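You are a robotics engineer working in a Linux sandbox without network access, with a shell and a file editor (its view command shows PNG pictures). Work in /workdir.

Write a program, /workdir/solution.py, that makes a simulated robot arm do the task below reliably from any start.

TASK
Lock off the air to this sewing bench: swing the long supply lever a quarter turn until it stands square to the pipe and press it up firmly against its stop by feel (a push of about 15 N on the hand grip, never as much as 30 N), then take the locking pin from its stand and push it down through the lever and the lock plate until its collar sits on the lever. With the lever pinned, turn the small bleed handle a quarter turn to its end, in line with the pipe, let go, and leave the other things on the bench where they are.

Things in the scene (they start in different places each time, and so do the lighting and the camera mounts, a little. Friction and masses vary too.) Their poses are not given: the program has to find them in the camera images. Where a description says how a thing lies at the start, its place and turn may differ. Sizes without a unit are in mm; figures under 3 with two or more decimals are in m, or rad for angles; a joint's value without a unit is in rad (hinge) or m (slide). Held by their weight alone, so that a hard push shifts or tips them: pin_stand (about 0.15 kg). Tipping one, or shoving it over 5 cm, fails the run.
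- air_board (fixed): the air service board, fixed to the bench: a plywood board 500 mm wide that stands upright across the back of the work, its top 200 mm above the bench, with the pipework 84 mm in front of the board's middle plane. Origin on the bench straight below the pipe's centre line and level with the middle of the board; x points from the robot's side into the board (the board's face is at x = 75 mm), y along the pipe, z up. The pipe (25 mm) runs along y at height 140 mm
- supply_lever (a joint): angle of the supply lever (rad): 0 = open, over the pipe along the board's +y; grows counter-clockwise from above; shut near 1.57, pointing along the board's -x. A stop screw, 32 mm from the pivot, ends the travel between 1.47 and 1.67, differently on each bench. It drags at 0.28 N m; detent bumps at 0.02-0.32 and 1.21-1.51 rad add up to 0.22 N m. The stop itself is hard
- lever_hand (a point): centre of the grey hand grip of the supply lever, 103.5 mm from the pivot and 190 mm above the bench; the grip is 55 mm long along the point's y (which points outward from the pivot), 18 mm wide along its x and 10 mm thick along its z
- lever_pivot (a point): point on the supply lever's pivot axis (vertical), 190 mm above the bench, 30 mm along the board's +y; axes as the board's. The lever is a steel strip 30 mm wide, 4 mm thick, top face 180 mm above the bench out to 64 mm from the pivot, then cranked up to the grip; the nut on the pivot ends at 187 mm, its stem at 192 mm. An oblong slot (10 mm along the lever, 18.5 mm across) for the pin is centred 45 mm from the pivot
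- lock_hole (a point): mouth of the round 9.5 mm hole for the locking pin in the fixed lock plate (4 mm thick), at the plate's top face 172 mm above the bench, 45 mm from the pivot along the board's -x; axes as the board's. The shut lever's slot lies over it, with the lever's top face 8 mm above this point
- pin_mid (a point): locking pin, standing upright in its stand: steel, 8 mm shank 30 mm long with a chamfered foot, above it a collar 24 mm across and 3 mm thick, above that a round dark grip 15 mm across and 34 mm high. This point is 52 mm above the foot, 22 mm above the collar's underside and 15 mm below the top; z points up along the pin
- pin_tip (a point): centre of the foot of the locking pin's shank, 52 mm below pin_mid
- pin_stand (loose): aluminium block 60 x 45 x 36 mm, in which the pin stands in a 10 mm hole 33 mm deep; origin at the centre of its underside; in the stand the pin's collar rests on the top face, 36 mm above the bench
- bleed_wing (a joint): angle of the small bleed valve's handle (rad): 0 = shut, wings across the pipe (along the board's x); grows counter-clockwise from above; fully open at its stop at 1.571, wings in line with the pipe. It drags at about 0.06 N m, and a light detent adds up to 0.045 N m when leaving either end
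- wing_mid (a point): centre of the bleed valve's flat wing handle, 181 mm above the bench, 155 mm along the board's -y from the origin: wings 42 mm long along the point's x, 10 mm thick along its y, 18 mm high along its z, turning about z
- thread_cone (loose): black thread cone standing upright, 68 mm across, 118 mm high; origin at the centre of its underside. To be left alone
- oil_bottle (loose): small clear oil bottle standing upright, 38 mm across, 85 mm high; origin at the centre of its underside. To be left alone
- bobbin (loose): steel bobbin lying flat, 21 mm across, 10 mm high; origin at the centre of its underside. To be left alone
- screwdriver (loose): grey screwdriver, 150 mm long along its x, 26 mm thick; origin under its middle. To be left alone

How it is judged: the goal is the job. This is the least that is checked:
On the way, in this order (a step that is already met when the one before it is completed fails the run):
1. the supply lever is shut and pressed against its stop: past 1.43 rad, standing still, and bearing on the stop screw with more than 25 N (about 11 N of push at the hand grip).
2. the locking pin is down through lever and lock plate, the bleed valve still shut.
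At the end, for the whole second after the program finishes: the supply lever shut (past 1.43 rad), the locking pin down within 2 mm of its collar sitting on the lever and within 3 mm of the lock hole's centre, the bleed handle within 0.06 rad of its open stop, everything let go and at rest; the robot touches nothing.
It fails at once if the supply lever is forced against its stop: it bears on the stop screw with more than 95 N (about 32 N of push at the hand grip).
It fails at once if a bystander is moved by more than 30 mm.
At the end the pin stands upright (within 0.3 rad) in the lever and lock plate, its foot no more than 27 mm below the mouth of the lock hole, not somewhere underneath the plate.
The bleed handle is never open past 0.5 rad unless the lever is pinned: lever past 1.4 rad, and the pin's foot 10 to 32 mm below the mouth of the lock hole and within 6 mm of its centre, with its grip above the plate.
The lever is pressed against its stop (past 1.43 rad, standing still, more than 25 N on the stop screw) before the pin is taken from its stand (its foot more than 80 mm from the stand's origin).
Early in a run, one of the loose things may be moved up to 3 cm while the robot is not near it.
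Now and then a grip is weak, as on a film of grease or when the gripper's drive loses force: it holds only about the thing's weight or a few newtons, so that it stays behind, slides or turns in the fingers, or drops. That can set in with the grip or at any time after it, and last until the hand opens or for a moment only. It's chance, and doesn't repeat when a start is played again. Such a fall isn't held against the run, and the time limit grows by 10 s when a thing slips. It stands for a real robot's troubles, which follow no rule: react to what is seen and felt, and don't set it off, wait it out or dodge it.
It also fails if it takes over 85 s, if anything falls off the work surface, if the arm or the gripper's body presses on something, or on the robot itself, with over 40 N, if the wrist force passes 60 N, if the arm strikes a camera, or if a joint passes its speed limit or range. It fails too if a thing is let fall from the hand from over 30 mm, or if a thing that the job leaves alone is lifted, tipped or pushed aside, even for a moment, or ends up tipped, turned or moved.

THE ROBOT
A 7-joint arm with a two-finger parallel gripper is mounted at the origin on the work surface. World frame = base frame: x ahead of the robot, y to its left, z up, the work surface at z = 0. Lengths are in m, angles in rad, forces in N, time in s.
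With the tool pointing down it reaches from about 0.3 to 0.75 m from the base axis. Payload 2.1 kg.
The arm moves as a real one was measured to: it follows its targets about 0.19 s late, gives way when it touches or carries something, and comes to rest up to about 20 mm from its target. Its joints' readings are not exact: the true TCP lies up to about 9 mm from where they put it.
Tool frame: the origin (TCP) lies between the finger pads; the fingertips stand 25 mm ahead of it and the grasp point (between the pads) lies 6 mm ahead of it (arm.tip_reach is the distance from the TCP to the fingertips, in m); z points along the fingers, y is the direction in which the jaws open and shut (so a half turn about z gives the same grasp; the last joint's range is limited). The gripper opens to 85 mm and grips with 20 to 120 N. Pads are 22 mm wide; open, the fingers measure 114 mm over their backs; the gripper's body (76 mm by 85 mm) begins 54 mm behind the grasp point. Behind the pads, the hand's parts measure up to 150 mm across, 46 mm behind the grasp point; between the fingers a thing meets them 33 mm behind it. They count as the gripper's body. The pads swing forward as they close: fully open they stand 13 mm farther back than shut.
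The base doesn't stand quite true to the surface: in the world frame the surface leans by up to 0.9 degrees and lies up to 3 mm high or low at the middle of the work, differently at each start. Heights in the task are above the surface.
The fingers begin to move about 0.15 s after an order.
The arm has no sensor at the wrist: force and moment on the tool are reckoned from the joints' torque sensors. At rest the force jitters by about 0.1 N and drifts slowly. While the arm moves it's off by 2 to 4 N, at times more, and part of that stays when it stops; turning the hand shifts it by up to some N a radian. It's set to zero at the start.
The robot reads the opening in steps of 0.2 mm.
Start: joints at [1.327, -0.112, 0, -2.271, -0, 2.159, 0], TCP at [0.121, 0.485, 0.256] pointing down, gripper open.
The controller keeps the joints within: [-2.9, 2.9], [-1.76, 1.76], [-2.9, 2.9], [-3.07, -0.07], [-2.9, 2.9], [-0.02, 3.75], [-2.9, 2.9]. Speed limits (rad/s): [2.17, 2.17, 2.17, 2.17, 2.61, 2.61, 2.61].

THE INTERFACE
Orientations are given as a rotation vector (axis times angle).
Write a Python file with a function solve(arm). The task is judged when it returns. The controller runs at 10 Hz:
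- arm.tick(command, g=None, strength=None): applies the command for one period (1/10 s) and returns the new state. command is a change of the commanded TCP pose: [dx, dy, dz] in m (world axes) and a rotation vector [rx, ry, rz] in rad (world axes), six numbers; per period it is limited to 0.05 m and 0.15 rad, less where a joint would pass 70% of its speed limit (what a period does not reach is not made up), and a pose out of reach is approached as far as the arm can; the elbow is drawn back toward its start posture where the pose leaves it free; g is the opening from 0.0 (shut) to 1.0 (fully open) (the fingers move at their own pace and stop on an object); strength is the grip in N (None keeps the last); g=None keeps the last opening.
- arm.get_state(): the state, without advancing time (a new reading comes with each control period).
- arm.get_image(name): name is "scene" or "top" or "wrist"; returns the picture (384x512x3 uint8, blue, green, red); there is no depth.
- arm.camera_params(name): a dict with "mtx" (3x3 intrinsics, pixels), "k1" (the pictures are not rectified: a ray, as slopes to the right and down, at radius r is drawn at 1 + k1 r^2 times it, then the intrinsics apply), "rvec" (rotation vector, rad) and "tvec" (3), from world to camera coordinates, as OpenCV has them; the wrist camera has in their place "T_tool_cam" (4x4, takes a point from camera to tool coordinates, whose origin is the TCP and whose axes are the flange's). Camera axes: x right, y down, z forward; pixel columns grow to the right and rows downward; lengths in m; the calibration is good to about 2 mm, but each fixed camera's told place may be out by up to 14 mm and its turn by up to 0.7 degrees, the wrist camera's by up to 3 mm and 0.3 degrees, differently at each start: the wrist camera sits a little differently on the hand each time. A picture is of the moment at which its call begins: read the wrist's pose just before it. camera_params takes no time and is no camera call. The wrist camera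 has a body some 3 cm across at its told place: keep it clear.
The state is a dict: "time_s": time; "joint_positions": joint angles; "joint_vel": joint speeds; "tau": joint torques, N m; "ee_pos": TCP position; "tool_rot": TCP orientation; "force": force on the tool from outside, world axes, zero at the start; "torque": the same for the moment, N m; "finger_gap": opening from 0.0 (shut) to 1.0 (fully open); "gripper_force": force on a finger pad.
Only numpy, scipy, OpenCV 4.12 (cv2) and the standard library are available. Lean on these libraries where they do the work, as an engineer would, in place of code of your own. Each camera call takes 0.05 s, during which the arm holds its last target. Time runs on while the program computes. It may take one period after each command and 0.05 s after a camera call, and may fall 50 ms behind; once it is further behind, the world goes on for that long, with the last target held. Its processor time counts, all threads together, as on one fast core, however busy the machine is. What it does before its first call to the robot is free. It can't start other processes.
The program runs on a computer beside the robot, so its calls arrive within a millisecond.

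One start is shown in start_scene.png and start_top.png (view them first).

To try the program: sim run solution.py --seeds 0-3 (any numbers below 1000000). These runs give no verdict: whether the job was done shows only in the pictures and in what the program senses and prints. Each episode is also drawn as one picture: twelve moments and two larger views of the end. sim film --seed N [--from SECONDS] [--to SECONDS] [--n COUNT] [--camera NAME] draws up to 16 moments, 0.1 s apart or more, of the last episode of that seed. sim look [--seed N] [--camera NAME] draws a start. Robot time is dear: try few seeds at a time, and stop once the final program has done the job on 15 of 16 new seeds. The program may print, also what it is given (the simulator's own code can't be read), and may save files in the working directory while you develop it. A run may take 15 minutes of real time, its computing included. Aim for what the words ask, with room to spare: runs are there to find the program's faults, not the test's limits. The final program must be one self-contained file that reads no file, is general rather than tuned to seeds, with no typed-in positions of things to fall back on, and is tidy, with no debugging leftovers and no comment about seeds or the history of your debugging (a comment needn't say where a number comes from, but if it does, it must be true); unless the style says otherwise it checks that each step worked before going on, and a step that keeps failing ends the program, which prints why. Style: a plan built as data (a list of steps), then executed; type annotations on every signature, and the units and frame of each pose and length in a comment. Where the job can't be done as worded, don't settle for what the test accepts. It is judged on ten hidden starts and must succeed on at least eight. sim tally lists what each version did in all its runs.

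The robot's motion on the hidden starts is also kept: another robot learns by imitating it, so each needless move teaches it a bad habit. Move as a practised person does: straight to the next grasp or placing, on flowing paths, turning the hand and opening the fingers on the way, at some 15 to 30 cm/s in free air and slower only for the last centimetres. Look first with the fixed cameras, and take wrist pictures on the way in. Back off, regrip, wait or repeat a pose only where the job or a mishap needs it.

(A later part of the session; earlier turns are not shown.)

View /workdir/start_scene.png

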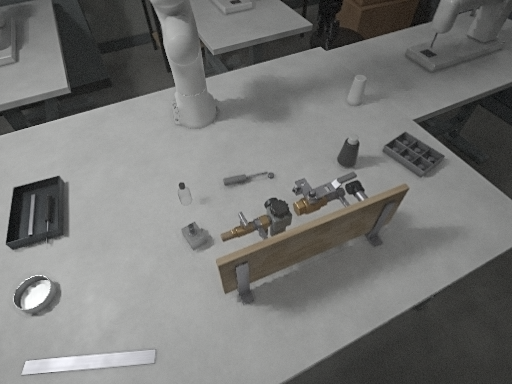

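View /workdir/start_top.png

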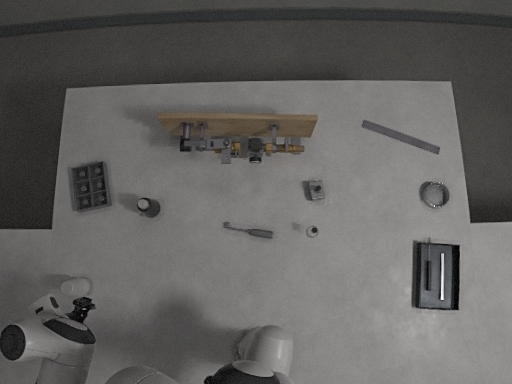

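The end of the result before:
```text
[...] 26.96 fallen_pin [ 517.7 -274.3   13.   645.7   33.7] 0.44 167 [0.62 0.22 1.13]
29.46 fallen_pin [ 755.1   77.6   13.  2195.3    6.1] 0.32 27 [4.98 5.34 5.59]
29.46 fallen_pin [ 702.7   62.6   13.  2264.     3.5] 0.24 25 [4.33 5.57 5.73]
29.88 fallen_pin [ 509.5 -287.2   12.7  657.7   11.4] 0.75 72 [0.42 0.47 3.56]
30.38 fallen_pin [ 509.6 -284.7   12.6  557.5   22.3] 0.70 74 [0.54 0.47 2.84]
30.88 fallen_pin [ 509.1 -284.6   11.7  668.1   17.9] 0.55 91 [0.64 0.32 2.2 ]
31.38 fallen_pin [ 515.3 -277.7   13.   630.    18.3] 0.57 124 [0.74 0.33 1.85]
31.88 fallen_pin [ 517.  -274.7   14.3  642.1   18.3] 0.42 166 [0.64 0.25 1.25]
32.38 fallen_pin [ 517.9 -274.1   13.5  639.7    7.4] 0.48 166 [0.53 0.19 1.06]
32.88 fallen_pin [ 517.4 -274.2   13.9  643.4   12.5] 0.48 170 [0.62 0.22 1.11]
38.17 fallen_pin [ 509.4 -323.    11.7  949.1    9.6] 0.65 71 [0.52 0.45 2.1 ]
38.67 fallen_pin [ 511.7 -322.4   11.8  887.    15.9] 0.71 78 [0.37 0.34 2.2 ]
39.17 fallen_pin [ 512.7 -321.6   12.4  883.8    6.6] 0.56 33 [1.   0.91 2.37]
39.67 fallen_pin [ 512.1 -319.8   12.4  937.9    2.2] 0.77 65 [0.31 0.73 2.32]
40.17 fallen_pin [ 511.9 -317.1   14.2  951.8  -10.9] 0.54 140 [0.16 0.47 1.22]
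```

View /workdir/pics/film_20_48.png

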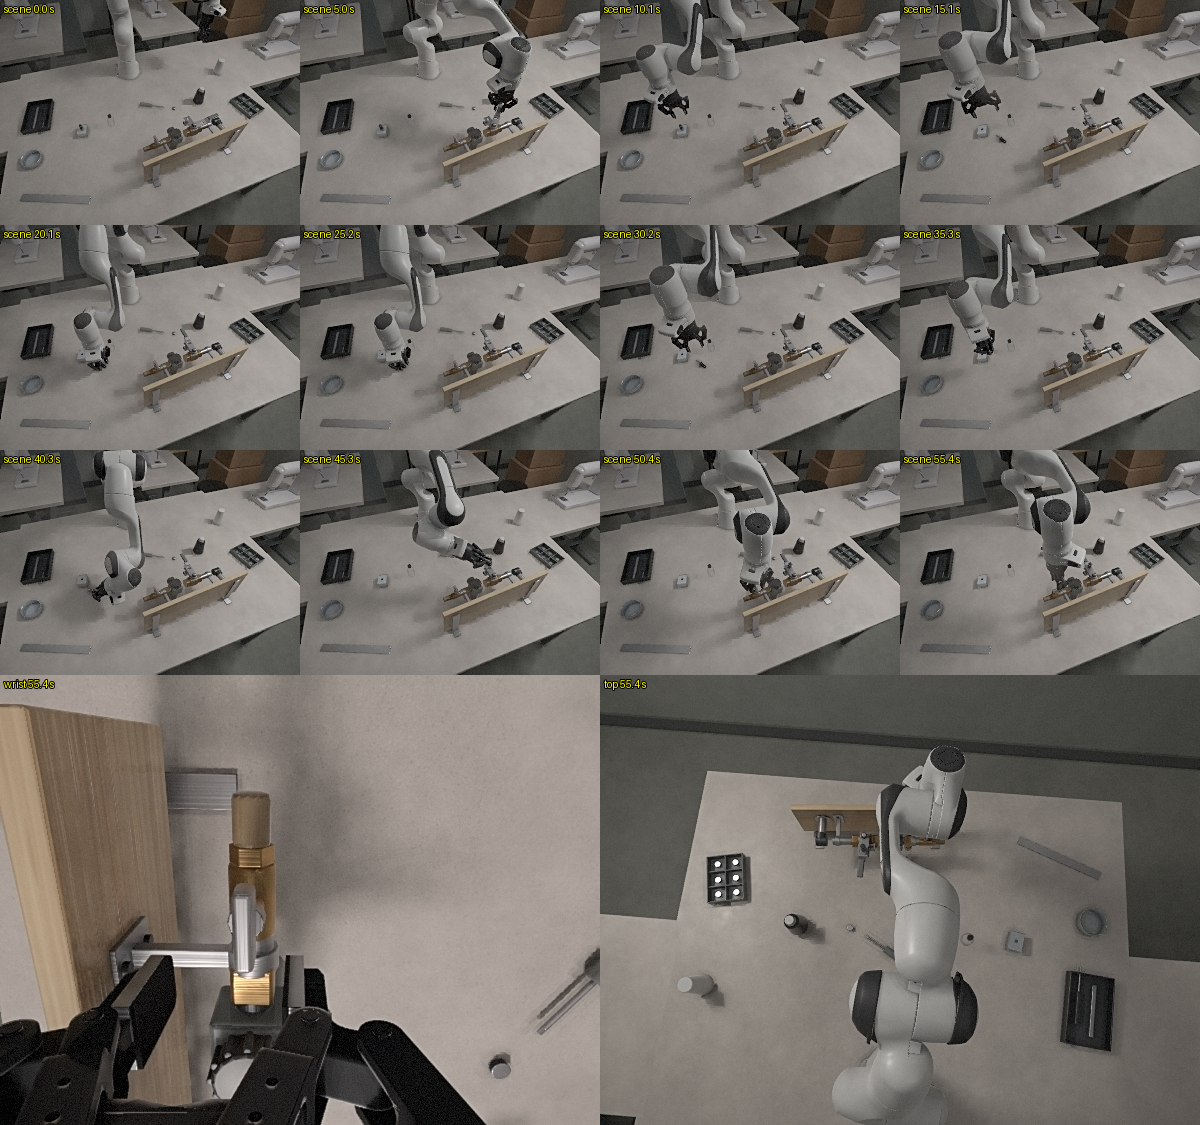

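```bash
cd /workdir && sed -n 1,420p solution.py
```

```bash
cd /workdir && sed -n 420,820p solution.py
```

```bash
cd /workdir && sed -n 820,1300p solution.py
```

```bash
cd /workdir && ls -la dev data pics | head -120; cat dev/run.py dev/drop.py dev/ed.py dev/rp2.py dev/show.py; sim tally
```

```text
"""Lock off the air to the sewing bench: shut the supply lever, pin it, open the bleed valve.

Lengths are in m, angles in rad, forces in N and times in s unless a comment says mm.
Frames: "world" is the robot's base frame as its joint readings give it; "board" and "tool" are as
in the task; "pin" has its origin at the pin's foot and z up along it. A "pose" is a 4x4 matrix;
a "stance" is the tool's [x, y, z, yaw, pitch, roll] in the world, all angles zero pointing down.

The fixed cameras say roughly where things are. On each way in, the outlines of the modelled
parts are fitted to wrist pictures, and the goal of the running move follows the fit.
"""
from __future__ import annotations

import itertools
from collections import Counter
from dataclasses import dataclass
from typing import Any, Callable, Optional, Sequence

import cv2
import numpy as np
from scipy.ndimage import maximum_filter
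from scipy.spatial.distance import cdist
from scipy.spatial.transform import Rotation

Array = np.ndarray
Goal = Callable[[], Array]  # gives the stance to make for, from the latest estimates
MM = 1e-3
UP = np.array([0.0, 0.0, 1.0])

cv2.setNumThreads(1)


class StepFailed(Exception):
    """A step's check did not hold."""


class GiveUp(StepFailed):
    """A step failed in a way that another try cannot mend."""


# ---------------------------------------------------------------- geometry

def transform(shift: Any = (0, 0, 0), turn: Any = (0, 0, 0)) -> Array:
    """Pose from a shift (m) and a rotation vector (rad), both in the parent frame."""
    pose = np.eye(4)
    pose[:3, :3] = cv2.Rodrigues(np.array(turn, float))[0]
    pose[:3, 3] = shift
    return pose


def apply(pose: Array, points: Any) -> Array:
    """Points (m) taken from a pose's own frame to its parent frame."""
    return np.asarray(points) @ pose[:3, :3].T + pose[:3, 3]


def attitude(stance: Array) -> Rotation:
    """The tool's orientation in the world at a stance."""
    return Rotation.from_euler("ZYX", stance[3:] + [0, 0, np.pi])


def pose_of(stance: Array) -> Array:
    """The tool's pose in the world at a stance."""
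    return transform(stance[:3], attitude(stance).as_rotvec())


def raised(stance: Array, height: float) -> Array:
    """The stance moved up by a height (m)."""
    return stance + [0, 0, height, 0, 0, 0]


def wrapped(angle: float, centre: float) -> float:
    """The angle (rad) give or take whole turns, as near to a centre (rad) as can be."""
    return centre + (angle - centre + np.pi) % (2 * np.pi) - np.pi


def box(x: Sequence[float], y: Sequence[float], z: Sequence[float], fillet: float = 0.0) -> Array:
    """Corners (m) of a box given by its extents and edge radius (mm)."""
    corners = np.array(list(itertools.product(x, y, z)), float)
    if fillet:
        outward = np.sign(corners - corners.mean(0))
        ways = np.array(list(itertools.product((0, 1), repeat=3))[1:])
        ways = ways / np.linalg.norm(ways, axis=1, keepdims=True)
        corners = (corners[:, None] + fillet * outward[:, None] * (ways - 1)).reshape(-1, 3)
    return corners * MM


def cylinder(axis: int, centre: Sequence[float], radius: float, ends: Sequence[float], sides: int = 32) -> Array:
    """Rim points (m) of a cylinder along an axis; centre holds the other two coordinates (all mm)."""
    angle = np.linspace(0, 2 * np.pi, sides, endpoint=False)
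    ring = np.c_[np.cos(angle), np.sin(angle)] * radius + centre
    return np.vstack([np.insert(ring, axis, end, axis=1) for end in ends]) * MM


# ---------------------------------------------------------------- the things

@dataclass(frozen=True)
class Part:
    """A convex piece of a thing, whose outline is looked for in pictures."""
    name: str
    cloud: Array         # corner points, m, in the frame of the part's body
    body: int = 0        # which of the thing's rigid bodies carries it
    weight: float = 1.0  # trust in its outline; 0 for a part that only hides others
    solid: bool = True   # False for an opening or a face, which hides nothing
    tone: int = 0        # -1 if always darker than what lies round it, 1 if brighter


LEVER_TOP = 0.180                         # m, board z of the lever strip's top face
PIVOT = np.array([0.0, 0.030, 0.0])       # m, board frame: foot of the lever's axis
WING_AXIS = np.array([0.0, -0.155, 0.0])  # m, board frame: foot of the bleed handle's axis
SEAT = np.array([-0.045, 0.030, 0.150])   # m, board frame: the pin's foot when its collar sits on the lever
PIN_MIDDLE = np.array([0.0, 0.0, 0.050])  # m, pin frame: the middle of its grip
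SHANK = 0.030                             # m, from the pin's foot to its collar
LEVER_ARM = 0.1035                        # m, from the pivot to the middle of the hand grip
LEVER, WING = 1, 2                        # body numbers; the board itself is 0
YAW, LEVER_ANGLE, WING_ANGLE = 5, 6, 7    # places in the board's state

# Sizes in mm, in the frame of each part's body, upper parts first. Those that the task
# does not give were measured in wrist pictures.
PLANK = Part("plank", box((75, 93), (-250, 250), (38, 200)), weight=0.4)
BOARD_PARTS = (
    Part("grip", box((-9, 9), (78, 131.4), (185, 195), fillet=3), LEVER),
    Part("stem", cylinder(2, (0, 0), 6, (192,)), LEVER, weight=0.5),
    Part("nut", cylinder(2, (0, 0), 10, (180, 187)), LEVER, weight=0),
    Part("crank", np.vstack([box((-15, 15), (64,), (176, 180)), box((-12, 12), (78,), (188, 192))]), LEVER, 0),
    Part("slot", box((-9.25, 9.25), (40, 50), (180,)), LEVER, weight=2, solid=False),
    Part("strip", box((-15, 15), (4, 64), (176, 180)), LEVER),
    Part("wing", box((-21.5, 21.5), (-5, 5), (172, 190), fillet=4), WING),
    Part("knob", cylinder(2, (-1, -61.5), 21, (165, 183)), weight=0.15),
    Part("stop", box((-42, -22), (-5, 18), (168, 184)), weight=0),
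    Part("hole", cylinder(2, (-45, 30), 4.75, (172,)), weight=2, solid=False),
    Part("plate", box((-62, 18), (15, 45), (168, 172))),
    Part("gauge", cylinder(0, (-60.2, 140.3), 19.3, (-47, -35)), weight=0.5),
    Part("valve", cylinder(1, (0, 140), 20.3, (-10.2, 70.2), sides=6), weight=0.5),
    Part("elbow", cylinder(1, (0, 140), 16, (150, 182.4)), weight=0.5),
    Part("pipe", cylinder(1, (0, 140), 16, (-187, 175)), weight=0),
    Part("nozzle", cylinder(1, (0, 140), 10, (-214.3, -183))),
    PLANK,
)
PIN_PARTS = (  # the dark grip has two bright rings
    Part("pin", np.vstack([cylinder(2, (0, 0), 7.43, (62.7, 66)), cylinder(2, (0, 0), 6.4, (67,))]), tone=-1),
    Part("ring", cylinder(2, (0, 0), 7.43, (60.3, 62.7)), weight=2, tone=1),
    Part("pin", cylinder(2, (0, 0), 7.43, (39.5, 60.3)), tone=-1),
    Part("ring", cylinder(2, (0, 0), 7.43, (37.1, 39.5)), weight=2, tone=1),
    Part("pin", cylinder(2, (0, 0), 7.43, (33, 37.1)), weight=0),
    Part("collar", cylinder(2, (0, 0), 11.77, (33,)), solid=False, tone=-1),
    Part("collar", cylinder(2, (0, 0), 11.77, (30, 33))),
    Part("shank", np.vstack([cylinder(2, (0, 0), 4, (1.5, 30)), cylinder(2, (0, 0), 2.5, (0,))]), weight=2),
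)
STAND_PARTS = (*PIN_PARTS[:-1], Part("stand", box((-30, 30), (-22.5, 22.5), (30,)), 1, weight=0.5))
PAD_PARTS = tuple(  # tool frame, fingers fully open
    Part(part.name, part.cloud * [1, side, 1], weight=part.weight) for side in (1, -1) for part in (
        Part("pad side", np.vstack([box((-10.8,), (44.4, 49), (-27.7, 5.7)), box((-8.8,), (44.4, 49), (9.5,))])),
        Part("finger", box((-9, 11), (47, 60), (-40, 5)), weight=0),
        Part("knuckle", box((-20, 20), (30, 60), (-50, -30)), weight=0),
        Part("pad", box((-8.8, 10.8), (42.5, 48), (-27, 9.5)))))

# What the hand must keep clear of with the lever shut: boxes in the board frame, mm.
OBSTACLES = (
    box((75, 93), (-250, 250), (0, 200)), box((-20, 75), (-216, 185), (120, 160)),
    box((-22, 22), (-177, -133), (150, 190)), box((-30, 30), (-95, -30), (40, 186)),
    box((-47, 0), (-80, -40), (121, 160)), box((-43, 0), (-6, 20), (166, 186)),
    box((-132, 20), (14, 46), (166, 196)),
)
# The hand's surface with the fingers half open, camera and wrist included: tool frame, m.
HAND_POINTS = np.vstack([
    box((-11, 11), (-35, 0, 35), (24, 0)), box((-20, 0, 20), (-70, -50, -25, 25, 50, 70), (-25, -50)),
    box((-42, 0, 42), (-43, -20, 0, 20, 43), (-48, -70, -95, -120, -148)),
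    box((-97, -62), (-42, -7), (-100, -136)), box((-50, 50), (-50, 50), (-200,)), box((-90, 90), (-90, 90), (-280,))])


def place_board(state: Array) -> list[Array]:
    """World poses of board, lever and wing.

    The state is the world place (m) of the point at the lever's level over the board's origin,
    the lean about world x and y, the yaw, the lever's angle and the wing's angle (rad).
    """
    board = transform(state[:3], (state[3], state[4], 0)) @ transform(-LEVER_TOP * UP, state[YAW] * UP)
    return [board, board @ transform(PIVOT, state[LEVER_ANGLE] * UP),
            board @ transform(WING_AXIS, state[WING_ANGLE] * UP)]


def place_stand(state: Array) -> list[Array]:
    """World poses of the standing pin and of its stand's top.

    The state is the middle of the pin's grip (m, world), the stand's yaw, the lean of both about
    world x and y (rad), and the pin's play in the hole (m).
    """
    pin = transform(state[:3], (state[4], state[5], 0)) @ transform(-PIN_MIDDLE)
    return [pin, pin @ transform((state[6], state[7], 0), state[3] * UP)]


def place_fallen_pin(state: Array) -> list[Array]:
    """World pose of the lying pin, from the middle of its grip (m) and its top end's heading and rise (rad)."""
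    return [transform(state[:3], state[3] * UP) @ transform(turn=(0, np.pi / 2 - state[4], 0)) @ transform(-PIN_MIDDLE)]


def place_held_pin(state: Array) -> list[Array]:
    """Pose of the held pin in the tool frame, from the middle of its grip (m) and its pitch and roll (rad)."""
    return [pose_of(np.r_[state[:3], 0, state[3:]]) @ transform(-PIN_MIDDLE)]


def place_pads(state: Array) -> list[Array]:
    """Shift (m, tool frame) at which the pads appear to the camera as it was told to sit."""
    return [transform(state)]


def finger_covers(tool: Array, gap: float) -> list[Array]:
    """Point clouds (m, in the tool pose's parent frame) that enclose the fingers at a gap (m)."""
    half, tip = gap / 2 / MM, 24 - 13 * (gap / 0.085) ** 2.5  # mm, tool frame
    finger = (box((-11, 11), (half - 1, half + 14), (tip - 40, tip)),
              np.vstack([box((-15, 15), (half, half + 34), (tip - 45, tip - 36)),
                         box((-21, 21), (half * 0.5 - 2, 70), (-60, -50))]))
    return [apply(tool, cloud * [1, side, 1]) for cloud in finger for side in (1, -1)]


def clearance(board: Array, start: Array, end: Array, points: Array = HAND_POINTS) -> float:
    """Least distance (m, negative inside) of tool-frame points from the board's parts between two stances."""
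    swept = np.vstack([apply(pose_of(stance), points) for stance in np.linspace(start, end, 8)])
    local = apply(np.linalg.inv(board), swept)
    beyond = np.array([np.maximum(block[0] - local, local - block[-1]) for block in OBSTACLES])
    return float((np.linalg.norm(np.maximum(beyond, 0), axis=2) + np.minimum(beyond.max(2), 0)).min())


# ---------------------------------------------------------------- seeing

EDGE_NOISE = 1.5  # px, allowed for each outline point
FALLEN_DRIFT = np.array([0.003, 0.003, 0.001, 0.05, 0.01])  # m and rad: of a lying pin's state between pictures


class View:
    """A picture with its camera's lens and pose; points are in that pose's parent frame (m)."""

    def __init__(self, image: Array, mtx: Array, k1: float, pose: Array) -> None:
        self.image, self.mtx, self.k1, self.pose = image, np.array(mtx), k1, pose
        blue, green, red = cv2.split(cv2.GaussianBlur(image.astype(np.float32), (0, 0), 0.7))
        grey = (blue + green + red) / 3 + 25
        self.light, self.warmth = np.log(grey), (red - blue) / grey
        self.channels = cv2.merge([self.light, self.warmth])

    def coarse(self, distance: float) -> View:
        """The same view with its picture scaled to 3 mm a pixel at a distance (m)."""
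        scale = distance / self.mtx[0, 0] / 0.003
        image = cv2.resize(self.image, None, fx=scale, fy=scale, interpolation=cv2.INTER_AREA)
        half = (scale - 1) / 2
        return View(image, np.array([[scale, 0, half], [0, scale, half], [0, 0, 1]]) @ self.mtx, self.k1, self.pose)

    def project(self, points: Array) -> Array:
        """Pixels of points (m)."""
        local = (points - self.pose[:3, 3]) @ self.pose[:3, :3]
        slope = local[..., :2] / np.maximum(local[..., 2:], 0.01)
        radius2 = np.minimum((slope ** 2).sum(-1, keepdims=True), 2.0)
        return slope * (1 + self.k1 * radius2) * self.mtx[0, 0] + self.mtx[:2, 2]

    def on_level(self, pixels: Array, height: float) -> Array:
        """Points (m) where the pixels' rays meet the level z = height (m)."""
        slope = cv2.undistortPoints(np.asarray(pixels, float).reshape(-1, 1, 2), self.mtx,
                                    np.array([self.k1, 0, 0, 0])).reshape(-1, 2)
        rays = np.c_[slope, np.ones(len(slope))] @ self.pose[:3, :3].T
        return self.pose[:3, 3] + rays * (height - self.pose[2, 3]) / rays[:, 2:]

    def mask(self, clouds: Sequence[Array]) -> Array:
        """A picture that is 1 where convex point clouds (m) appear."""
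        mask = np.zeros(self.light.shape, np.uint8)
        for cloud in clouds:
            paint(mask, self.project(cloud))
        return mask


def paint(mask: Array, pixels: Array, margin: int = 2) -> None:
    """Set a mask to 1 over the convex hull of some pixels and a margin (px) round it."""
    hull = cv2.convexHull(pixels.round().astype(np.int32))
    cv2.fillConvexPoly(mask, hull, 1)
    cv2.polylines(mask, [hull], True, 1, 2 * margin)


def sample(image: Array, pixels: Array) -> Array:
    """Image values at an array of pixels."""
    values = cv2.remap(image, pixels.astype(np.float32).reshape(-1, *pixels.shape[-2:]), None,
                       cv2.INTER_LINEAR, borderMode=cv2.BORDER_REPLICATE)
    return values.reshape(pixels.shape[:-1] + image.shape[2:])


@dataclass
class Outline:
    """Points on the visible outlines of a thing's parts."""
    points: Array   # m, each in its body's frame
    bodies: Array
    names: Array
    weights: Array
    tones: Array
    pixels: Array
    normals: Array  # unit, outward, in the picture

    def placed(self, poses: Sequence[Array]) -> Array:
        """The points (m) in the parent frame of the given body poses."""
        each = np.array(poses)[self.bodies]
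        return np.einsum("nij,nj->ni", each[:, :3, :3], self.points) + each[:, :3, 3]


def outline(view: View, parts: Sequence[Part], poses: Sequence[Array], covers: Sequence[Array],
            spacing: float) -> Outline:
    """Sample the parts' outlines at a spacing (px); covers (point clouds, m) and earlier parts hide later ones."""
    hidden = view.mask(covers)
    hidden[:4] = hidden[-4:] = hidden[:, :4] = hidden[:, -4:] = 1
    found = []
    for part in parts:
        pixels = view.project(apply(poses[part.body], part.cloud))
        hull = cv2.convexHull(pixels.astype(np.float32), returnPoints=False)[:, 0]
        ring = np.r_[hull, hull[0]]
        sides = np.diff(pixels[ring], axis=0)
        lengths = np.linalg.norm(sides, axis=1) + 1e-9
        run = np.r_[0, np.cumsum(lengths)]
        at = np.arange(spacing / 2, run[-1], max(spacing, run[-1] / 250))
        side = np.searchsorted(run, at) - 1
        share = ((at - run[side]) / lengths[side])[:, None]
        points = part.cloud[ring[side]] * (1 - share) + part.cloud[ring[side + 1]] * share
        seen = view.project(apply(poses[part.body], points))
        column, row = np.clip(seen.round(), 0, np.array(hidden.shape[::-1]) - 1).astype(int).T
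        keep = (hidden[row, column] == 0) & (part.weight > 0)
        normals = (sides / lengths[:, None])[side][:, ::-1] * [1, -1]
        labels = [np.full(keep.sum(), label) for label in (part.body, part.name, part.weight, part.tone)]
        found.append((points[keep], *labels, seen[keep], normals[keep]))
        if part.solid:
            paint(hidden, pixels, 1 if part.tone else 2)
    return Outline(*map(np.concatenate, zip(*found)))


def nearest_edges(view: View, line: Outline, reach: int) -> tuple[Array, Array]:
    """For each outline point the offset (px) of the likeliest edge along its normal, and its clarity (0..1)."""
    across = line.pixels[:, None] + np.arange(-reach - 1.5, reach + 2)[:, None] * line.normals[:, None]
    along = 1.3 * line.normals[:, None, ::-1] * [1, -1]
    values = np.mean([sample(view.channels, across + k * along) for k in (-1, 0, 1)], axis=0)
    grey = np.exp(values[..., 0])
    level = grey.mean(1, keepdims=True)
    noise = np.minimum(200 / level, 4.0) / level + 0.003  # the pictures are much noisier where they are dark
    strength = np.hypot(np.diff(grey), np.diff(grey * values[..., 1])) / level
    strength[np.diff(grey) * line.tones[:, None] > 0] = 0
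    before, here, after = strength[:, :-2], strength[:, 1:-1], strength[:, 2:]
    offsets = np.arange(-reach, reach + 1)
    merit = np.sqrt(here) * (here >= before) * (here >= after) * np.exp(-(offsets / (1.2 * reach)) ** 2)
    best = np.arange(len(merit)), merit.argmax(1)
    bend = np.maximum(2 * here[best] - before[best] - after[best], 1e-6)
    fraction = np.clip((after[best] - before[best]) / (2 * bend), -0.5, 0.5)
    return offsets[best[1]] + fraction, np.clip((here[best] - noise[:, 0]) / 0.03, 0, 1) * (merit[best] > 0)


@dataclass
class Match:
    """The result of fitting a thing to one picture."""
    state: Array
    spread: Array
    line: Outline
    hits: Array  # whether an edge was found at each outline point

    def share(self, *names: str) -> float:
        """Share of the outline (of the named parts, or of all) that lies on edges."""
        weights = self.line.weights * (np.isin(self.line.names, names) if names else 1)
        return float(weights @ self.hits / weights.sum()) if np.count_nonzero(weights) >= 8 else 0.0


@dataclass
class Thing:
    """A modelled thing and the running estimate of where it is."""
    parts: Sequence[Part]
    place: Callable[[Array], list[Array]]  # state -> pose of each body
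    state: Array                           # x, y, z (m), then angles (rad)
    spread: Array                          # standard deviation of each state value
    sightings: int = 0

    def poses(self) -> list[Array]:
        """The estimated pose of each body."""
        return self.place(self.state)

    def search(self, view: View, covers: Sequence[Array], span: Sequence[float], step: float,
               starts: Sequence[Array] = ()) -> Array:
        """The best of some states (or the estimate), shifted within +-span (m, in x, y and z) onto edges."""
        smooth = cv2.GaussianBlur(view.channels, (0, 0), 1.3)
        slopes = np.dstack([cv2.Sobel(smooth, cv2.CV_32F, 1, 0), cv2.Sobel(smooth, cv2.CV_32F, 0, 1)]) / 8
        axes = [np.arange(-round(half / pace), round(half / pace) + 1) * pace
                for half, pace in zip(span, (step, step, 3 * step))]
        shifts = np.stack(np.meshgrid(*axes), -1).reshape(-1, 3).astype(np.float32)
        best, record = self.state, 0.0
        for state in starts or [self.state]:
            line = outline(view, self.parts, self.place(state), covers, spacing=6.0)
            if len(line.points) < 8:
                continue
            points = line.placed(self.place(state))
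            motion = np.array([view.project(points + MM * axis) - line.pixels for axis in np.eye(3)], np.float32) / MM
            found = sample(slopes, np.tensordot(shifts, motion, 1) + line.pixels.astype(np.float32))
            nx, ny = line.normals.T.astype(np.float32)
            rise = found[..., 0] * nx + found[..., 2] * ny
            across = (np.abs(rise) + np.abs(found[..., 1] * nx + found[..., 3] * ny)) * (rise * line.tones <= 0)
            along = np.abs(found[..., 2] * nx - found[..., 0] * ny)
            scores = np.clip((across - along) / np.where(line.tones, 0.08, 0.025), 0, 1) @ line.weights
            if scores.max() > record:
                best, record = state + np.r_[shifts[scores.argmax()], np.zeros(len(state) - 3)], scores.max()
        return best

    def fit(self, view: View, covers: Sequence[Array], reaches: Sequence[int] = (5, 3, 2),
            start: Optional[Array] = None) -> Match:
        """Robust fit of the outline to edges sought within ever smaller reaches (px), the estimate as its prior."""
        state = self.state if start is None else start
        for reach in reaches:
            line = outline(view, self.parts, self.place(state), covers, spacing=3.5)
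            if len(line.points) < 8:
                return Match(self.state, self.spread, line, np.zeros(len(line.points), bool))
            misses, clarity = nearest_edges(view, line, reach)
            moved = [view.project(line.placed(self.place(state + nudge))) for nudge in 1e-5 * np.eye(len(state))]
            motion = ((moved - line.pixels) * line.normals).sum(2).T / 1e-5 * self.spread
            offsets = misses + motion @ ((state - self.state) / self.spread)
            for _ in range(5):
                weights = line.weights * clarity / (EDGE_NOISE * (1 + (misses / (0.4 * reach)) ** 2)) ** 2
                covariance = np.linalg.inv(motion.T @ (motion * weights[:, None]) + np.eye(len(state)))
                change = covariance @ motion.T @ (weights * offsets)
                misses = offsets - motion @ change
            state = self.state + change * self.spread
        return Match(state, self.spread * np.sqrt(np.diag(covariance)), line,
                     (np.abs(misses) < 1.2) & (clarity > 0.3))

    def accept(self, match: Match, drift: Any) -> None:
        """Take a fit as the estimate, allowing each value a drift (m, rad) until the next picture."""
```

```text
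        """Take a fit as the estimate, allowing each value a drift (m, rad) until the next picture."""
        self.state, self.spread = match.state, np.hypot(match.spread, drift)
        self.sightings += 1


def find_board(top: View, scene: View) -> tuple[Array, Array]:
    """The board's state as the top and the scene camera see it, found by the plywood's colour."""
    work = top.mask([box((250, 800), (-500, 500), (0, 200))])  # mm, world: what the arm reaches ahead
    bench, warmest = np.percentile(top.warmth[work > 0], (50, 98.5))
    wood = cv2.morphologyEx(work & (top.warmth > (bench + warmest) / 2), cv2.MORPH_OPEN, np.ones((3, 3), np.uint8))
    count, labels, stats, _ = cv2.connectedComponentsWithStats(wood)
    if count < 2:
        raise StepFailed("no plywood in the top picture")
    points = top.on_level(np.argwhere(labels == 1 + stats[1:, cv2.CC_STAT_AREA].argmax())[:, ::-1], 0.2)
    corners = cv2.boxPoints(cv2.minAreaRect(points[:, :2].astype(np.float32)))
    side = max(np.diff(corners[:3], axis=0), key=np.linalg.norm)
    yaw = np.arctan(-side[0] / side[1])
    local = apply(transform(turn=-yaw * UP), points)
    origin = [local[:, 0].max() - 0.092, (local[:, 1].max() + local[:, 1].min()) / 2, LEVER_TOP]
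    plank = Thing([PLANK], place_board, np.r_[apply(transform(turn=yaw * UP), origin), 0, 0, yaw, 0.03, 0],
                  np.array([0.05, 0.05, 1e-4, 1e-4, 1e-4, 0.05, 1e-4, 1e-4]))
    above, aside = (plank.fit(view, [], start=plank.search(view, [], (span, span, 0), 0.004))
                    for view, span in ((top, 0.03), (scene, 0.06)))
    if above.share() < 0.4:
        raise StepFailed("the plywood in the top picture does not have the board's shape")
    return above.state, aside.state if aside.share() > 0.5 else above.state


def dark_spots(view: View, allowed: Array) -> Array:
    """Pixels of the spots as small as the pin's grip within a mask, darkest first; the view has 3 mm to the pixel."""
    spots = cv2.GaussianBlur(view.light, (0, 0), 3.0) - cv2.GaussianBlur(view.light, (0, 0), 1.3)
    peaks = (spots == maximum_filter(spots, 5)) & (spots > 0.03) & (allowed > 0)
    return np.argwhere(peaks)[np.argsort(-spots[peaks]), ::-1]


def find_stands(view: View, allowed: Array, bench: float) -> list[Array]:
    """States of likely pin stands, best first: a dark spot on an even, stand-sized rectangle.

    The view has about 3 mm to the pixel; allowed masks it; bench is the bench's world z (m).
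    """
    yaws = np.arange(0, np.pi, np.pi / 16)
    turns = Rotation.from_rotvec(np.outer(yaws, UP)).as_matrix()
    shifts = box(range(-4, 5, 2), range(-4, 5, 2), (0,))
    circle = cylinder(2, (0, 0), 1, (0,), sides=16)
    face = box(range(-24, 25, 8), range(-16, 17, 8), (0,))
    face = face[np.linalg.norm(face, axis=1) > 0.017]
    along = np.linspace(-0.75, 0.75, 6)
    rims = [[box((a,), b * along, (0,)), box((-a,), b * along, (0,)),
             box(a * along, (b,), (0,)), box(a * along, (-b,), (0,))] for a, b in ((27, 19.5), (33, 25.5))]
    rims = np.einsum("yij,rskj->ryski", turns, rims)  # inside or outside, yaw, side, point
    found = []
    for column, row in dark_spots(view, allowed):
        centre = view.on_level([column, row], bench + 0.062)[0] - 0.026 * UP
        spot = view.light[row, column]
        near, far = sample(view.light, view.project(centre + np.array([18 * circle, 70 * circle])))
        gloom = max(np.percentile(far, 70) - np.percentile(near, 30), 0.0)
        if np.percentile(near, 10) - spot < 0.12 or gloom > 0.65:
            continue
        values = sample(view.channels, view.project(centre + shifts[:, None, None, None, None] + rims))
        steps = values[:, 1] - values[:, 0]
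        edges = np.linalg.norm(steps.mean(-2) * [1, 2], axis=-1) - 0.7 * steps[..., 0].std(-1)
        edges = np.sort(np.clip(edges, 0, 0.12))[..., :3].mean(-1)
        shift, turn = np.unravel_index(edges.argmax(), edges.shape)
        centre = centre + shifts[shift]
        low, middle, high = np.percentile(sample(view.light, view.project(centre + face @ turns[turn].T)), (15, 50, 95))
        contrast = max(middle - spot, 0.01)
        score = edges.max() * min(contrast, 0.4) / (1 + (2 * (high - low) / contrast) ** 2) / (1 + (2 * gloom) ** 4)
        found.append((score, np.r_[centre + PIN_MIDDLE - SHANK * UP, yaws[turn], np.zeros(4)]))
    return [state for _, state in sorted(found, key=lambda item: -item[0])]


def find_fallen_pin(view: View, covers: Sequence[Array], bench: float) -> Optional[Thing]:
    """The pin, if a wrist picture shows it lying on the bench, whose world z (m) is given."""
    small = view.coarse(view.pose[2, 3] - bench)
    for pixel in dark_spots(small, small.mask(covers) == 0)[:10]:
        middle = small.on_level(pixel, bench + 0.010)[0]
        pin = Thing(PIN_PARTS, place_fallen_pin, np.r_[middle, 0, 0], np.array([0.02, 0.02, 0.006, 3.0, 0.15]))
        starts = [np.r_[middle, heading, -0.1] for heading in np.linspace(-np.pi, np.pi, 30, endpoint=False)]
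        match = pin.fit(view, covers, start=pin.search(view, covers, (0.010, 0.010, 0), 0.001, starts))
        if match.share() > 0.6 and match.share("pin") > 0.7:
            pin.accept(match, FALLEN_DRIFT)
            return pin
    return None


def find_clutter(top: View) -> Array:
    """World x and y (m) of the edges of whatever stands or lies on the bench."""
    smooth = cv2.GaussianBlur(top.light, (0, 0), 1.0)
    slope = np.hypot(cv2.Sobel(smooth, cv2.CV_32F, 1, 0), cv2.Sobel(smooth, cv2.CV_32F, 0, 1)) / 8
    return top.on_level(2 * np.argwhere(slope[::2, ::2] > 0.035)[:, ::-1], 0.03)[:, :2]


# ---------------------------------------------------------------- moving

TICK = 0.1       # s, the controller's period
BLEND = 0.4      # s, over which a path's corners are rounded
FAST = 0.26      # m/s, in free air
NEAR = 0.11      # m/s, on the last centimetres
TURN_RATE = 1.2  # rad/s
FULL_GAP = 0.085  # m, the fingers fully open
JOINT_STRIDES = 0.6 * TICK * np.array([2.17, 2.17, 2.17, 2.17, 2.61, 2.61, 2.61])  # rad, at most in a period

# The arm's links as modified Denavit-Hartenberg rows (a and d in m, alpha in rad), and the
# stiffness and friction of its joint servos, fitted to logged moves.
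LINKS = ((0, 0.333, 0), (0, 0, -np.pi / 2), (0, 0.316, np.pi / 2), (0.0825, 0, np.pi / 2),
         (-0.0825, 0.384, -np.pi / 2), (0, 0, np.pi / 2), (0.088, 0, np.pi / 2))
JOINT_STIFFNESS = np.diag([67.0, 47, 88, 21, 55, 55, 11])        # N m/rad
TOOL_STIFFNESS = np.diag([350.0, 350, 350, 10, 10, 10])          # N/m, N m/rad
FRICTION = np.array([0.44, 1.06, 0.96, 0.81, 1.1, 1.8, 0.43])    # N m
BIAS = np.array([-0.28, 0.22, -0.08, 0.36, -0.09, 0.47, -0.06])  # N m
SAG = 1.6                                                        # N, downward at the TCP


def jacobian(joints: Array, tcp: Array) -> Array:
    """The 6x7 world-frame Jacobian at the TCP (m, world)."""
    frame, columns = np.eye(4), []
    for (a, d, alpha), angle in zip(LINKS, joints):
        frame = frame @ transform((a, 0, 0), (alpha, 0, 0)) @ transform(d * UP, angle * UP)
        columns.append(np.r_[np.cross(frame[:3, 2], tcp - frame[:3, 3]), frame[:3, 2]])
    return np.array(columns).T


class Hand:
    """Leads the tool along rounded paths, making up for the friction in the arm's joints."""

    def __init__(self, arm: Any) -> None:
        self.arm = arm
        self.state = arm.get_state()
        self.sent = self.state["ee_pos"].copy(), Rotation.from_rotvec(self.state["tool_rot"])
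        self.effort = np.zeros(7)  # N m, added for joints that stay stuck
        self.opening, self.strength = FULL_GAP, 40.0
        self.lens = arm.camera_params("wrist")
        self.camera = np.array(self.lens["T_tool_cam"])  # pose in the tool frame
        self.halt()

    def stance(self) -> Array:
        """Where the tool is."""
        down = Rotation.from_rotvec(self.state["tool_rot"]) * Rotation.from_rotvec([np.pi, 0, 0])
        return np.r_[self.state["ee_pos"], down.as_euler("ZYX")]

    def pose(self) -> Array:
        """The tool's pose in the world."""
        return transform(self.state["ee_pos"], self.state["tool_rot"])

    def gap(self) -> float:
        """The gap between the fingers (m)."""
        return self.state["finger_gap"] * FULL_GAP

    def speed(self) -> float:
        """How fast the TCP moves (m/s)."""
        state = self.state
        return float(np.linalg.norm(jacobian(state["joint_positions"], state["ee_pos"])[:3] @ state["joint_vel"]))

    def halt(self) -> None:
        """Drop the rest of the path and aim at where the tool is."""
        self.aim = self.target = self.stance()
        self.period = TICK
        self.trail = [(self.aim, BLEND)]

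    def photo(self) -> View:
        """A wrist picture, placed in the world; to be taken straight after a period."""
        self.period = 1.5 * TICK
        return View(self.arm.get_image("wrist"), self.lens["mtx"], self.lens["k1"], self.pose() @ self.camera)

    def fixed_photo(self, name: str) -> View:
        """A fixed camera's picture, placed in the world."""
        lens = self.arm.camera_params(name)
        pose = np.linalg.inv(transform(lens["tvec"], lens["rvec"]))
        return View(self.arm.get_image(name), lens["mtx"], lens["k1"], pose)

    def step(self, aim: Array, free: bool = True, push: Any = (0, 0, 0)) -> None:
        """Spend one period following the recent aims' mean; free is False in contact; push is in N, world."""
        self.aim = aim
        self.trail = [(aim, self.period), *self.trail[:5]]
        stances, periods = zip(*self.trail)
        target = np.diff(np.minimum(np.cumsum([0, *periods]), BLEND)) @ np.array(stances) / BLEND
        self.period = TICK
        self.servo(target, free, np.asarray(push, float))

    def servo(self, target: Array, free: bool, push: Array) -> None:
        """Command a stance, offset by what it takes to overcome friction and to give the push (N, world)."""
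        tcp, speeds, wanted = self.state["ee_pos"], self.state["joint_vel"], attitude(target)
        jac = jacobian(self.state["joint_positions"], tcp)
        inverse = np.linalg.pinv(jac)
        actual = Rotation.from_rotvec(self.state["tool_rot"])
        twist = (wanted * actual.inv()).as_rotvec()
        ahead, self.target = 1.5 * target[:3] - 0.5 * self.target[:3], target
        velocity = jac @ speeds
        elbow = speeds - inverse @ velocity  # rad/s, the joints' motion that leaves the tool in place
        miss = np.r_[ahead - tcp, twist] - 0.115 * velocity
        to_go = inverse @ miss
        way = np.clip((to_go + 0.27 * elbow) / (0.0013 if free else 0.008), -1, 1)
        self.effort *= np.where((self.effort * to_go >= 0) & free, 1.0, 0.55)
        stuck = (np.abs(speeds - elbow) < 0.009) & free
        self.effort = np.clip(self.effort + 0.065 * FRICTION * stuck * np.clip(to_go / 0.0027, -1, 1),
                              -0.8 * FRICTION, 0.8 * FRICTION)
        torque = 0.8 * FRICTION * way + self.effort - BIAS + jac[:3].T @ (push + SAG * UP)
        offset = jac @ np.linalg.solve(JOINT_STIFFNESS + jac.T @ TOOL_STIFFNESS @ jac, torque)
        offset[:2] += 0.35 * free * np.clip(miss[:2], -0.003, 0.003)
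        place, turn = self.sent
        change = np.r_[target[:3] + offset[:3] - place,
                       (Rotation.from_rotvec(offset[3:]) * wanted * turn.inv()).as_rotvec()]
        # The controller drops what passes its limits, so keep within them where its own target stands.
        joints = self.state["joint_positions"] + inverse @ np.r_[place - tcp, (turn * actual.inv()).as_rotvec()]
        strides = np.abs(np.linalg.pinv(jacobian(joints, place)) @ change) / JOINT_STRIDES
        change /= max(1.0, np.linalg.norm(change[:3]) / 0.048, np.linalg.norm(change[3:]) / 0.145, strides.max())
        self.sent = place + change[:3], Rotation.from_rotvec(change[3:]) * turn
        self.state = self.arm.tick(change, self.opening / FULL_GAP, self.strength)

    def move(self, goal: Goal, speed: float, watch: Optional[Callable[[], None]] = None,
             guard: float = 25.0) -> None:
        """Lead toward a goal at a speed (m/s) without stopping there; a rise in force over guard (N) fails."""
        calm, arrived = self.state["force"], False
        while not arrived:
            rest = goal() - self.aim
            duration = max(np.linalg.norm(rest[:3]) / speed, np.linalg.norm(rest[3:]) / TURN_RATE, self.period)
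            arrived = duration == self.period
            self.step(self.aim + rest * self.period / duration)
            if np.linalg.norm(self.state["force"] - calm) > guard:
                raise StepFailed("the hand met something on its way")
            calm = 0.9 * calm + 0.1 * self.state["force"]
            if watch:
                watch()

    def reach(self, goal: Goal, level: float, height: float, watch: Optional[Callable[[], None]] = None,
              patience: float = 2.0) -> bool:
        """Keep at a goal until the tool is within a level and a vertical distance (m) of it, or time (s) is up."""
        for _ in range(round(patience / TICK)):
            miss = goal() - self.stance()
            if np.hypot(*miss[:2]) < level and abs(miss[2]) < height:
                return True
            self.move(goal, NEAR, watch)
        return False

    def grip(self, opening: float, strength: float = 40.0) -> float:
        """Stand still while the fingers go to an opening (m) or stop on something; returns the gap (m)."""
        self.opening, self.strength = opening, strength
        for count in range(15):
            before = self.gap()
            self.step(self.aim, free=False)
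            if abs(self.gap() - opening) < 0.004 or (count > 2 and abs(self.gap() - before) < 0.0005):
                break
        return self.gap()


# ---------------------------------------------------------------- the job

HANDLE_LEVEL = 0.202  # m, board z of the TCP holding the lever or the wing
CLEAR = 0.036         # m above that, where the fingertips pass over the handles
OVER_BOARD = 0.248    # m, board z of the TCP when the fingertips pass over everything, the seated pin too
OVER_THINGS = 0.140   # m over the bench, where nothing loose reaches
PIN_GRIP = 50.0       # N
PICK_LEAN = 0.78      # rad, of the hand toward the top end of a lying pin
PRESS = 16.0          # N, at the lever's hand grip
LEVER_DRAG = 3.0      # N, at the lever's hand grip

# Standard deviations of the board's state (m, rad): before a wrist picture, and as it seems
# to drift per 3 cm that the tool travels, the joints' readings being inexact.
BOARD_DOUBT = np.array([0.02, 0.02, 0.008, 0.007, 0.007, 0.015, 0.04, 0.04])
BOARD_DRIFT = np.array([0.0007, 0.0007, 0.0005, 0.0015, 0.0015, 0.002, 0.002, 0.005])
# The same for the stand's state, as the top camera gives it.
STAND_DOUBT = np.array([0.03, 0.03, 0.006, 0.3, 0.015, 0.015, 0.0007, 0.0007])
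# The same for the held pin's state: as gripped, between pictures, and after a slip.
PIN_DOUBT = np.array([0.0015, 0.0004, 0.002, 0.025, 0.004])
PIN_DRIFT = np.array([0.0001, 0.0001, 0.0003, 0.002, 0.001])
PIN_SLIP = np.array([0.003, 0.0002, 0.010, 0.2, 0.002])
# Where to try the pin's foot, in turn, should it not go in: m, along the board's x and y from the hole.
PROBES = MM * np.array([(0, 0), (1.5, 0), (-1.5, 0), (0, 1.5), (0, -1.5), (3, 0), (-3, 0), (4.5, 0), (-4.5, 0)])
# Where to look from, in turn, for a fallen pin: m, along world x and y from where it was missed.
LOOKOUTS = np.array([(0.04, 0), (0.13, 0), (0.06, 0.14), (0.06, -0.14), (-0.05, 0)])


class Job:
    """What is known of the bench, and the steps that change it."""

    def __init__(self, arm: Any) -> None:
        self.hand = Hand(arm)
        self.board: Thing
        self.top: View            # the top camera's picture at the start
        self.top_board: Array     # the board's state as the top camera put it
        self.stands: list[Array]  # the stand's possible states as the top camera put them, best first
        self.stand: Optional[Thing] = None
        self.pin: Thing           # in the tool frame, while it is held
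        self.lying: Thing         # the pin, once it has been found on the bench
        self.fallen = False       # whether the pin is thought to have fallen on the bench
        self.pinned = False
        self.side = 1.0           # +1 or -1: which way the hand turns at the lever if it holds the pin aslant
        self.photo_time = -1.0    # s, of the last wrist picture
        self.board_seen_from = self.hand.stance()

    # -- looking

    def due(self, interval: float) -> bool:
        """Whether an interval (s) has passed since the last wrist picture; if so, one is counted as taken."""
        if self.hand.state["time_s"] - self.photo_time < interval - 0.01:
            return False
        self.photo_time = self.hand.state["time_s"]
        return True

    def covers(self) -> list[Array]:
        """Point clouds (m, world) of the fingers, and of the pin once it sits in the lever."""
        covers = finger_covers(self.hand.pose(), self.hand.gap())
        if self.pinned:
            covers += [apply(self.board.poses()[0], SEAT + part.cloud) for part in PIN_PARTS[:-1]]
        return covers

    def track_board(self, view: View, covers: Sequence[Array]) -> Match:
        """Refit the board to a wrist picture, searching about if the plain fit is poor."""
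        board, stance = self.board, self.hand.stance()
        travel = np.linalg.norm((stance - self.board_seen_from) * [1, 1, 1, 0.1, 0.3, 0.3])
        board.spread = np.hypot(board.spread, BOARD_DRIFT * min(travel / 0.03, 4.0))
        self.board_seen_from = stance
        match = board.fit(view, covers)
        if not board.sightings or match.share() < 0.7:
            span = (0.008, 0.008, 0.0) if board.sightings else (0.034, 0.034, 0.006)
            other = board.fit(view, covers, start=board.search(view, covers, span, 0.002))
            match = max(match, other, key=Match.share)
        if match.share() > 0.6 and (match.line.names != "plank").sum() > (40 if board.sightings else 100):
            board.accept(match, 0.4 * BOARD_DRIFT)
        return match

    def survey(self) -> None:
        """Find the board and the stand with the fixed cameras, and the wrist camera's seat from the pads."""
        hand = self.hand
        top, scene, wrist = hand.fixed_photo("top"), hand.fixed_photo("scene"), hand.photo()
        self.top, (self.top_board, aside) = top, find_board(top, scene)
        self.board = Thing(BOARD_PARTS, place_board, (self.top_board + aside) / 2, BOARD_DOUBT.copy())
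        ahead = top.mask([box((260, 700), (-500, 500), (60,))])  # mm, world
        pipework = top.mask([apply(place_board(self.top_board)[0], np.vstack(
            [PLANK.cloud, box((-18, 18), (-215, 185), (125, 190)), box((-58,), (15, 45), (172,))]))])
        self.stands = find_stands(top, ahead > pipework, 0.0)
        if not self.stands:
            raise StepFailed("no pin stand in the top picture")
        wrist.pose = hand.camera
        pads = Thing(PAD_PARTS, place_pads, np.zeros(3), np.full(3, 0.003))
        match = pads.fit(wrist, [], start=pads.search(wrist, [], (0.004, 0.004, 0.002), 0.0007))
        if match.share() < 0.6:
            raise StepFailed("the finger pads are not to be made out in the wrist picture")
        hand.camera = transform(-match.state) @ hand.camera

    # -- shared moves

    def bench(self) -> float:
        """The bench's world z (m) under the board."""
        return self.board.state[2] - LEVER_TOP

    def lift_clear(self, watch: Optional[Callable[[], None]] = None) -> None:
        """Rise straight up, if need be, until the fingertips pass over all of the board."""
        rise = self.bench() + OVER_BOARD - self.hand.aim[2]
        if rise > 0:
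            above = raised(self.hand.aim, rise)
            self.hand.move(lambda: above, min(NEAR + rise, FAST), watch)

    def route(self, low: Goal, high: Goal, points: Array) -> tuple[Goal, Goal]:
        """Corners of the shortest clear way between a stance down by the bench and one up over the board.

        The way runs straight up from the low stance to the first corner, aslant to the second, and
        level to the high stance; points (m, tool frame) are what has to be kept clear.
        """
        def corners(level: float, share: float) -> tuple[Goal, Goal]:
            def over() -> Array:
                return raised(low(), level - low()[2])

            def brow() -> Array:
                return high() + share * (raised(low(), high()[2] - low()[2]) - high())
            return over, brow

        lowest = self.bench() + OVER_THINGS - attitude(low()).apply(points)[:, 2].min()
        for level in np.linspace(lowest, high()[2], 3, endpoint=False):
            for share in (0.0, 0.25, 0.5):
                over, brow = corners(level, share)
                if clearance(self.board.poses()[0], over(), brow(), points) > 0.016:
                    return over, brow
        return corners(high()[2], 0.5)

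    def go_over(self, goal: Goal, watch: Callable[[], None]) -> None:
        """Go from anywhere to above a stance that is down by the bench."""
        self.lift_clear()
        start = self.hand.aim
        for corner in reversed(self.route(goal, lambda: start, HAND_POINTS)):
            self.hand.move(corner, FAST, watch)

    def come_down(self, goal: Goal, watch: Callable[[], None]) -> None:
        """Come down from above a stance and settle there, the fingers on either side of the pin."""
        hand = self.hand
        if hand.aim[2] > goal()[2] + 0.06:
            hand.move(lambda: raised(goal(), 0.035), 0.7 * FAST, watch)
            hand.reach(lambda: raised(goal(), 0.035), 0.008, 0.07, watch)
        hand.move(goal, NEAR, watch, guard=12.0)
        if not hand.reach(goal, 0.002, 0.004, watch):
            raise StepFailed("the hand did not get down to the pin")

    def await_sighting(self, thing: Thing, since: int, goal: Goal, watch: Callable[[], None]) -> bool:
        """Keep above a goal, for a second at most, until a thing has had more than a number of sightings."""
        height = self.hand.aim[2] - goal()[2]
        for _ in range(10):
            if thing.sightings > since:
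                return True
            self.hand.move(lambda: raised(goal(), height), NEAR, watch)
        return False
```

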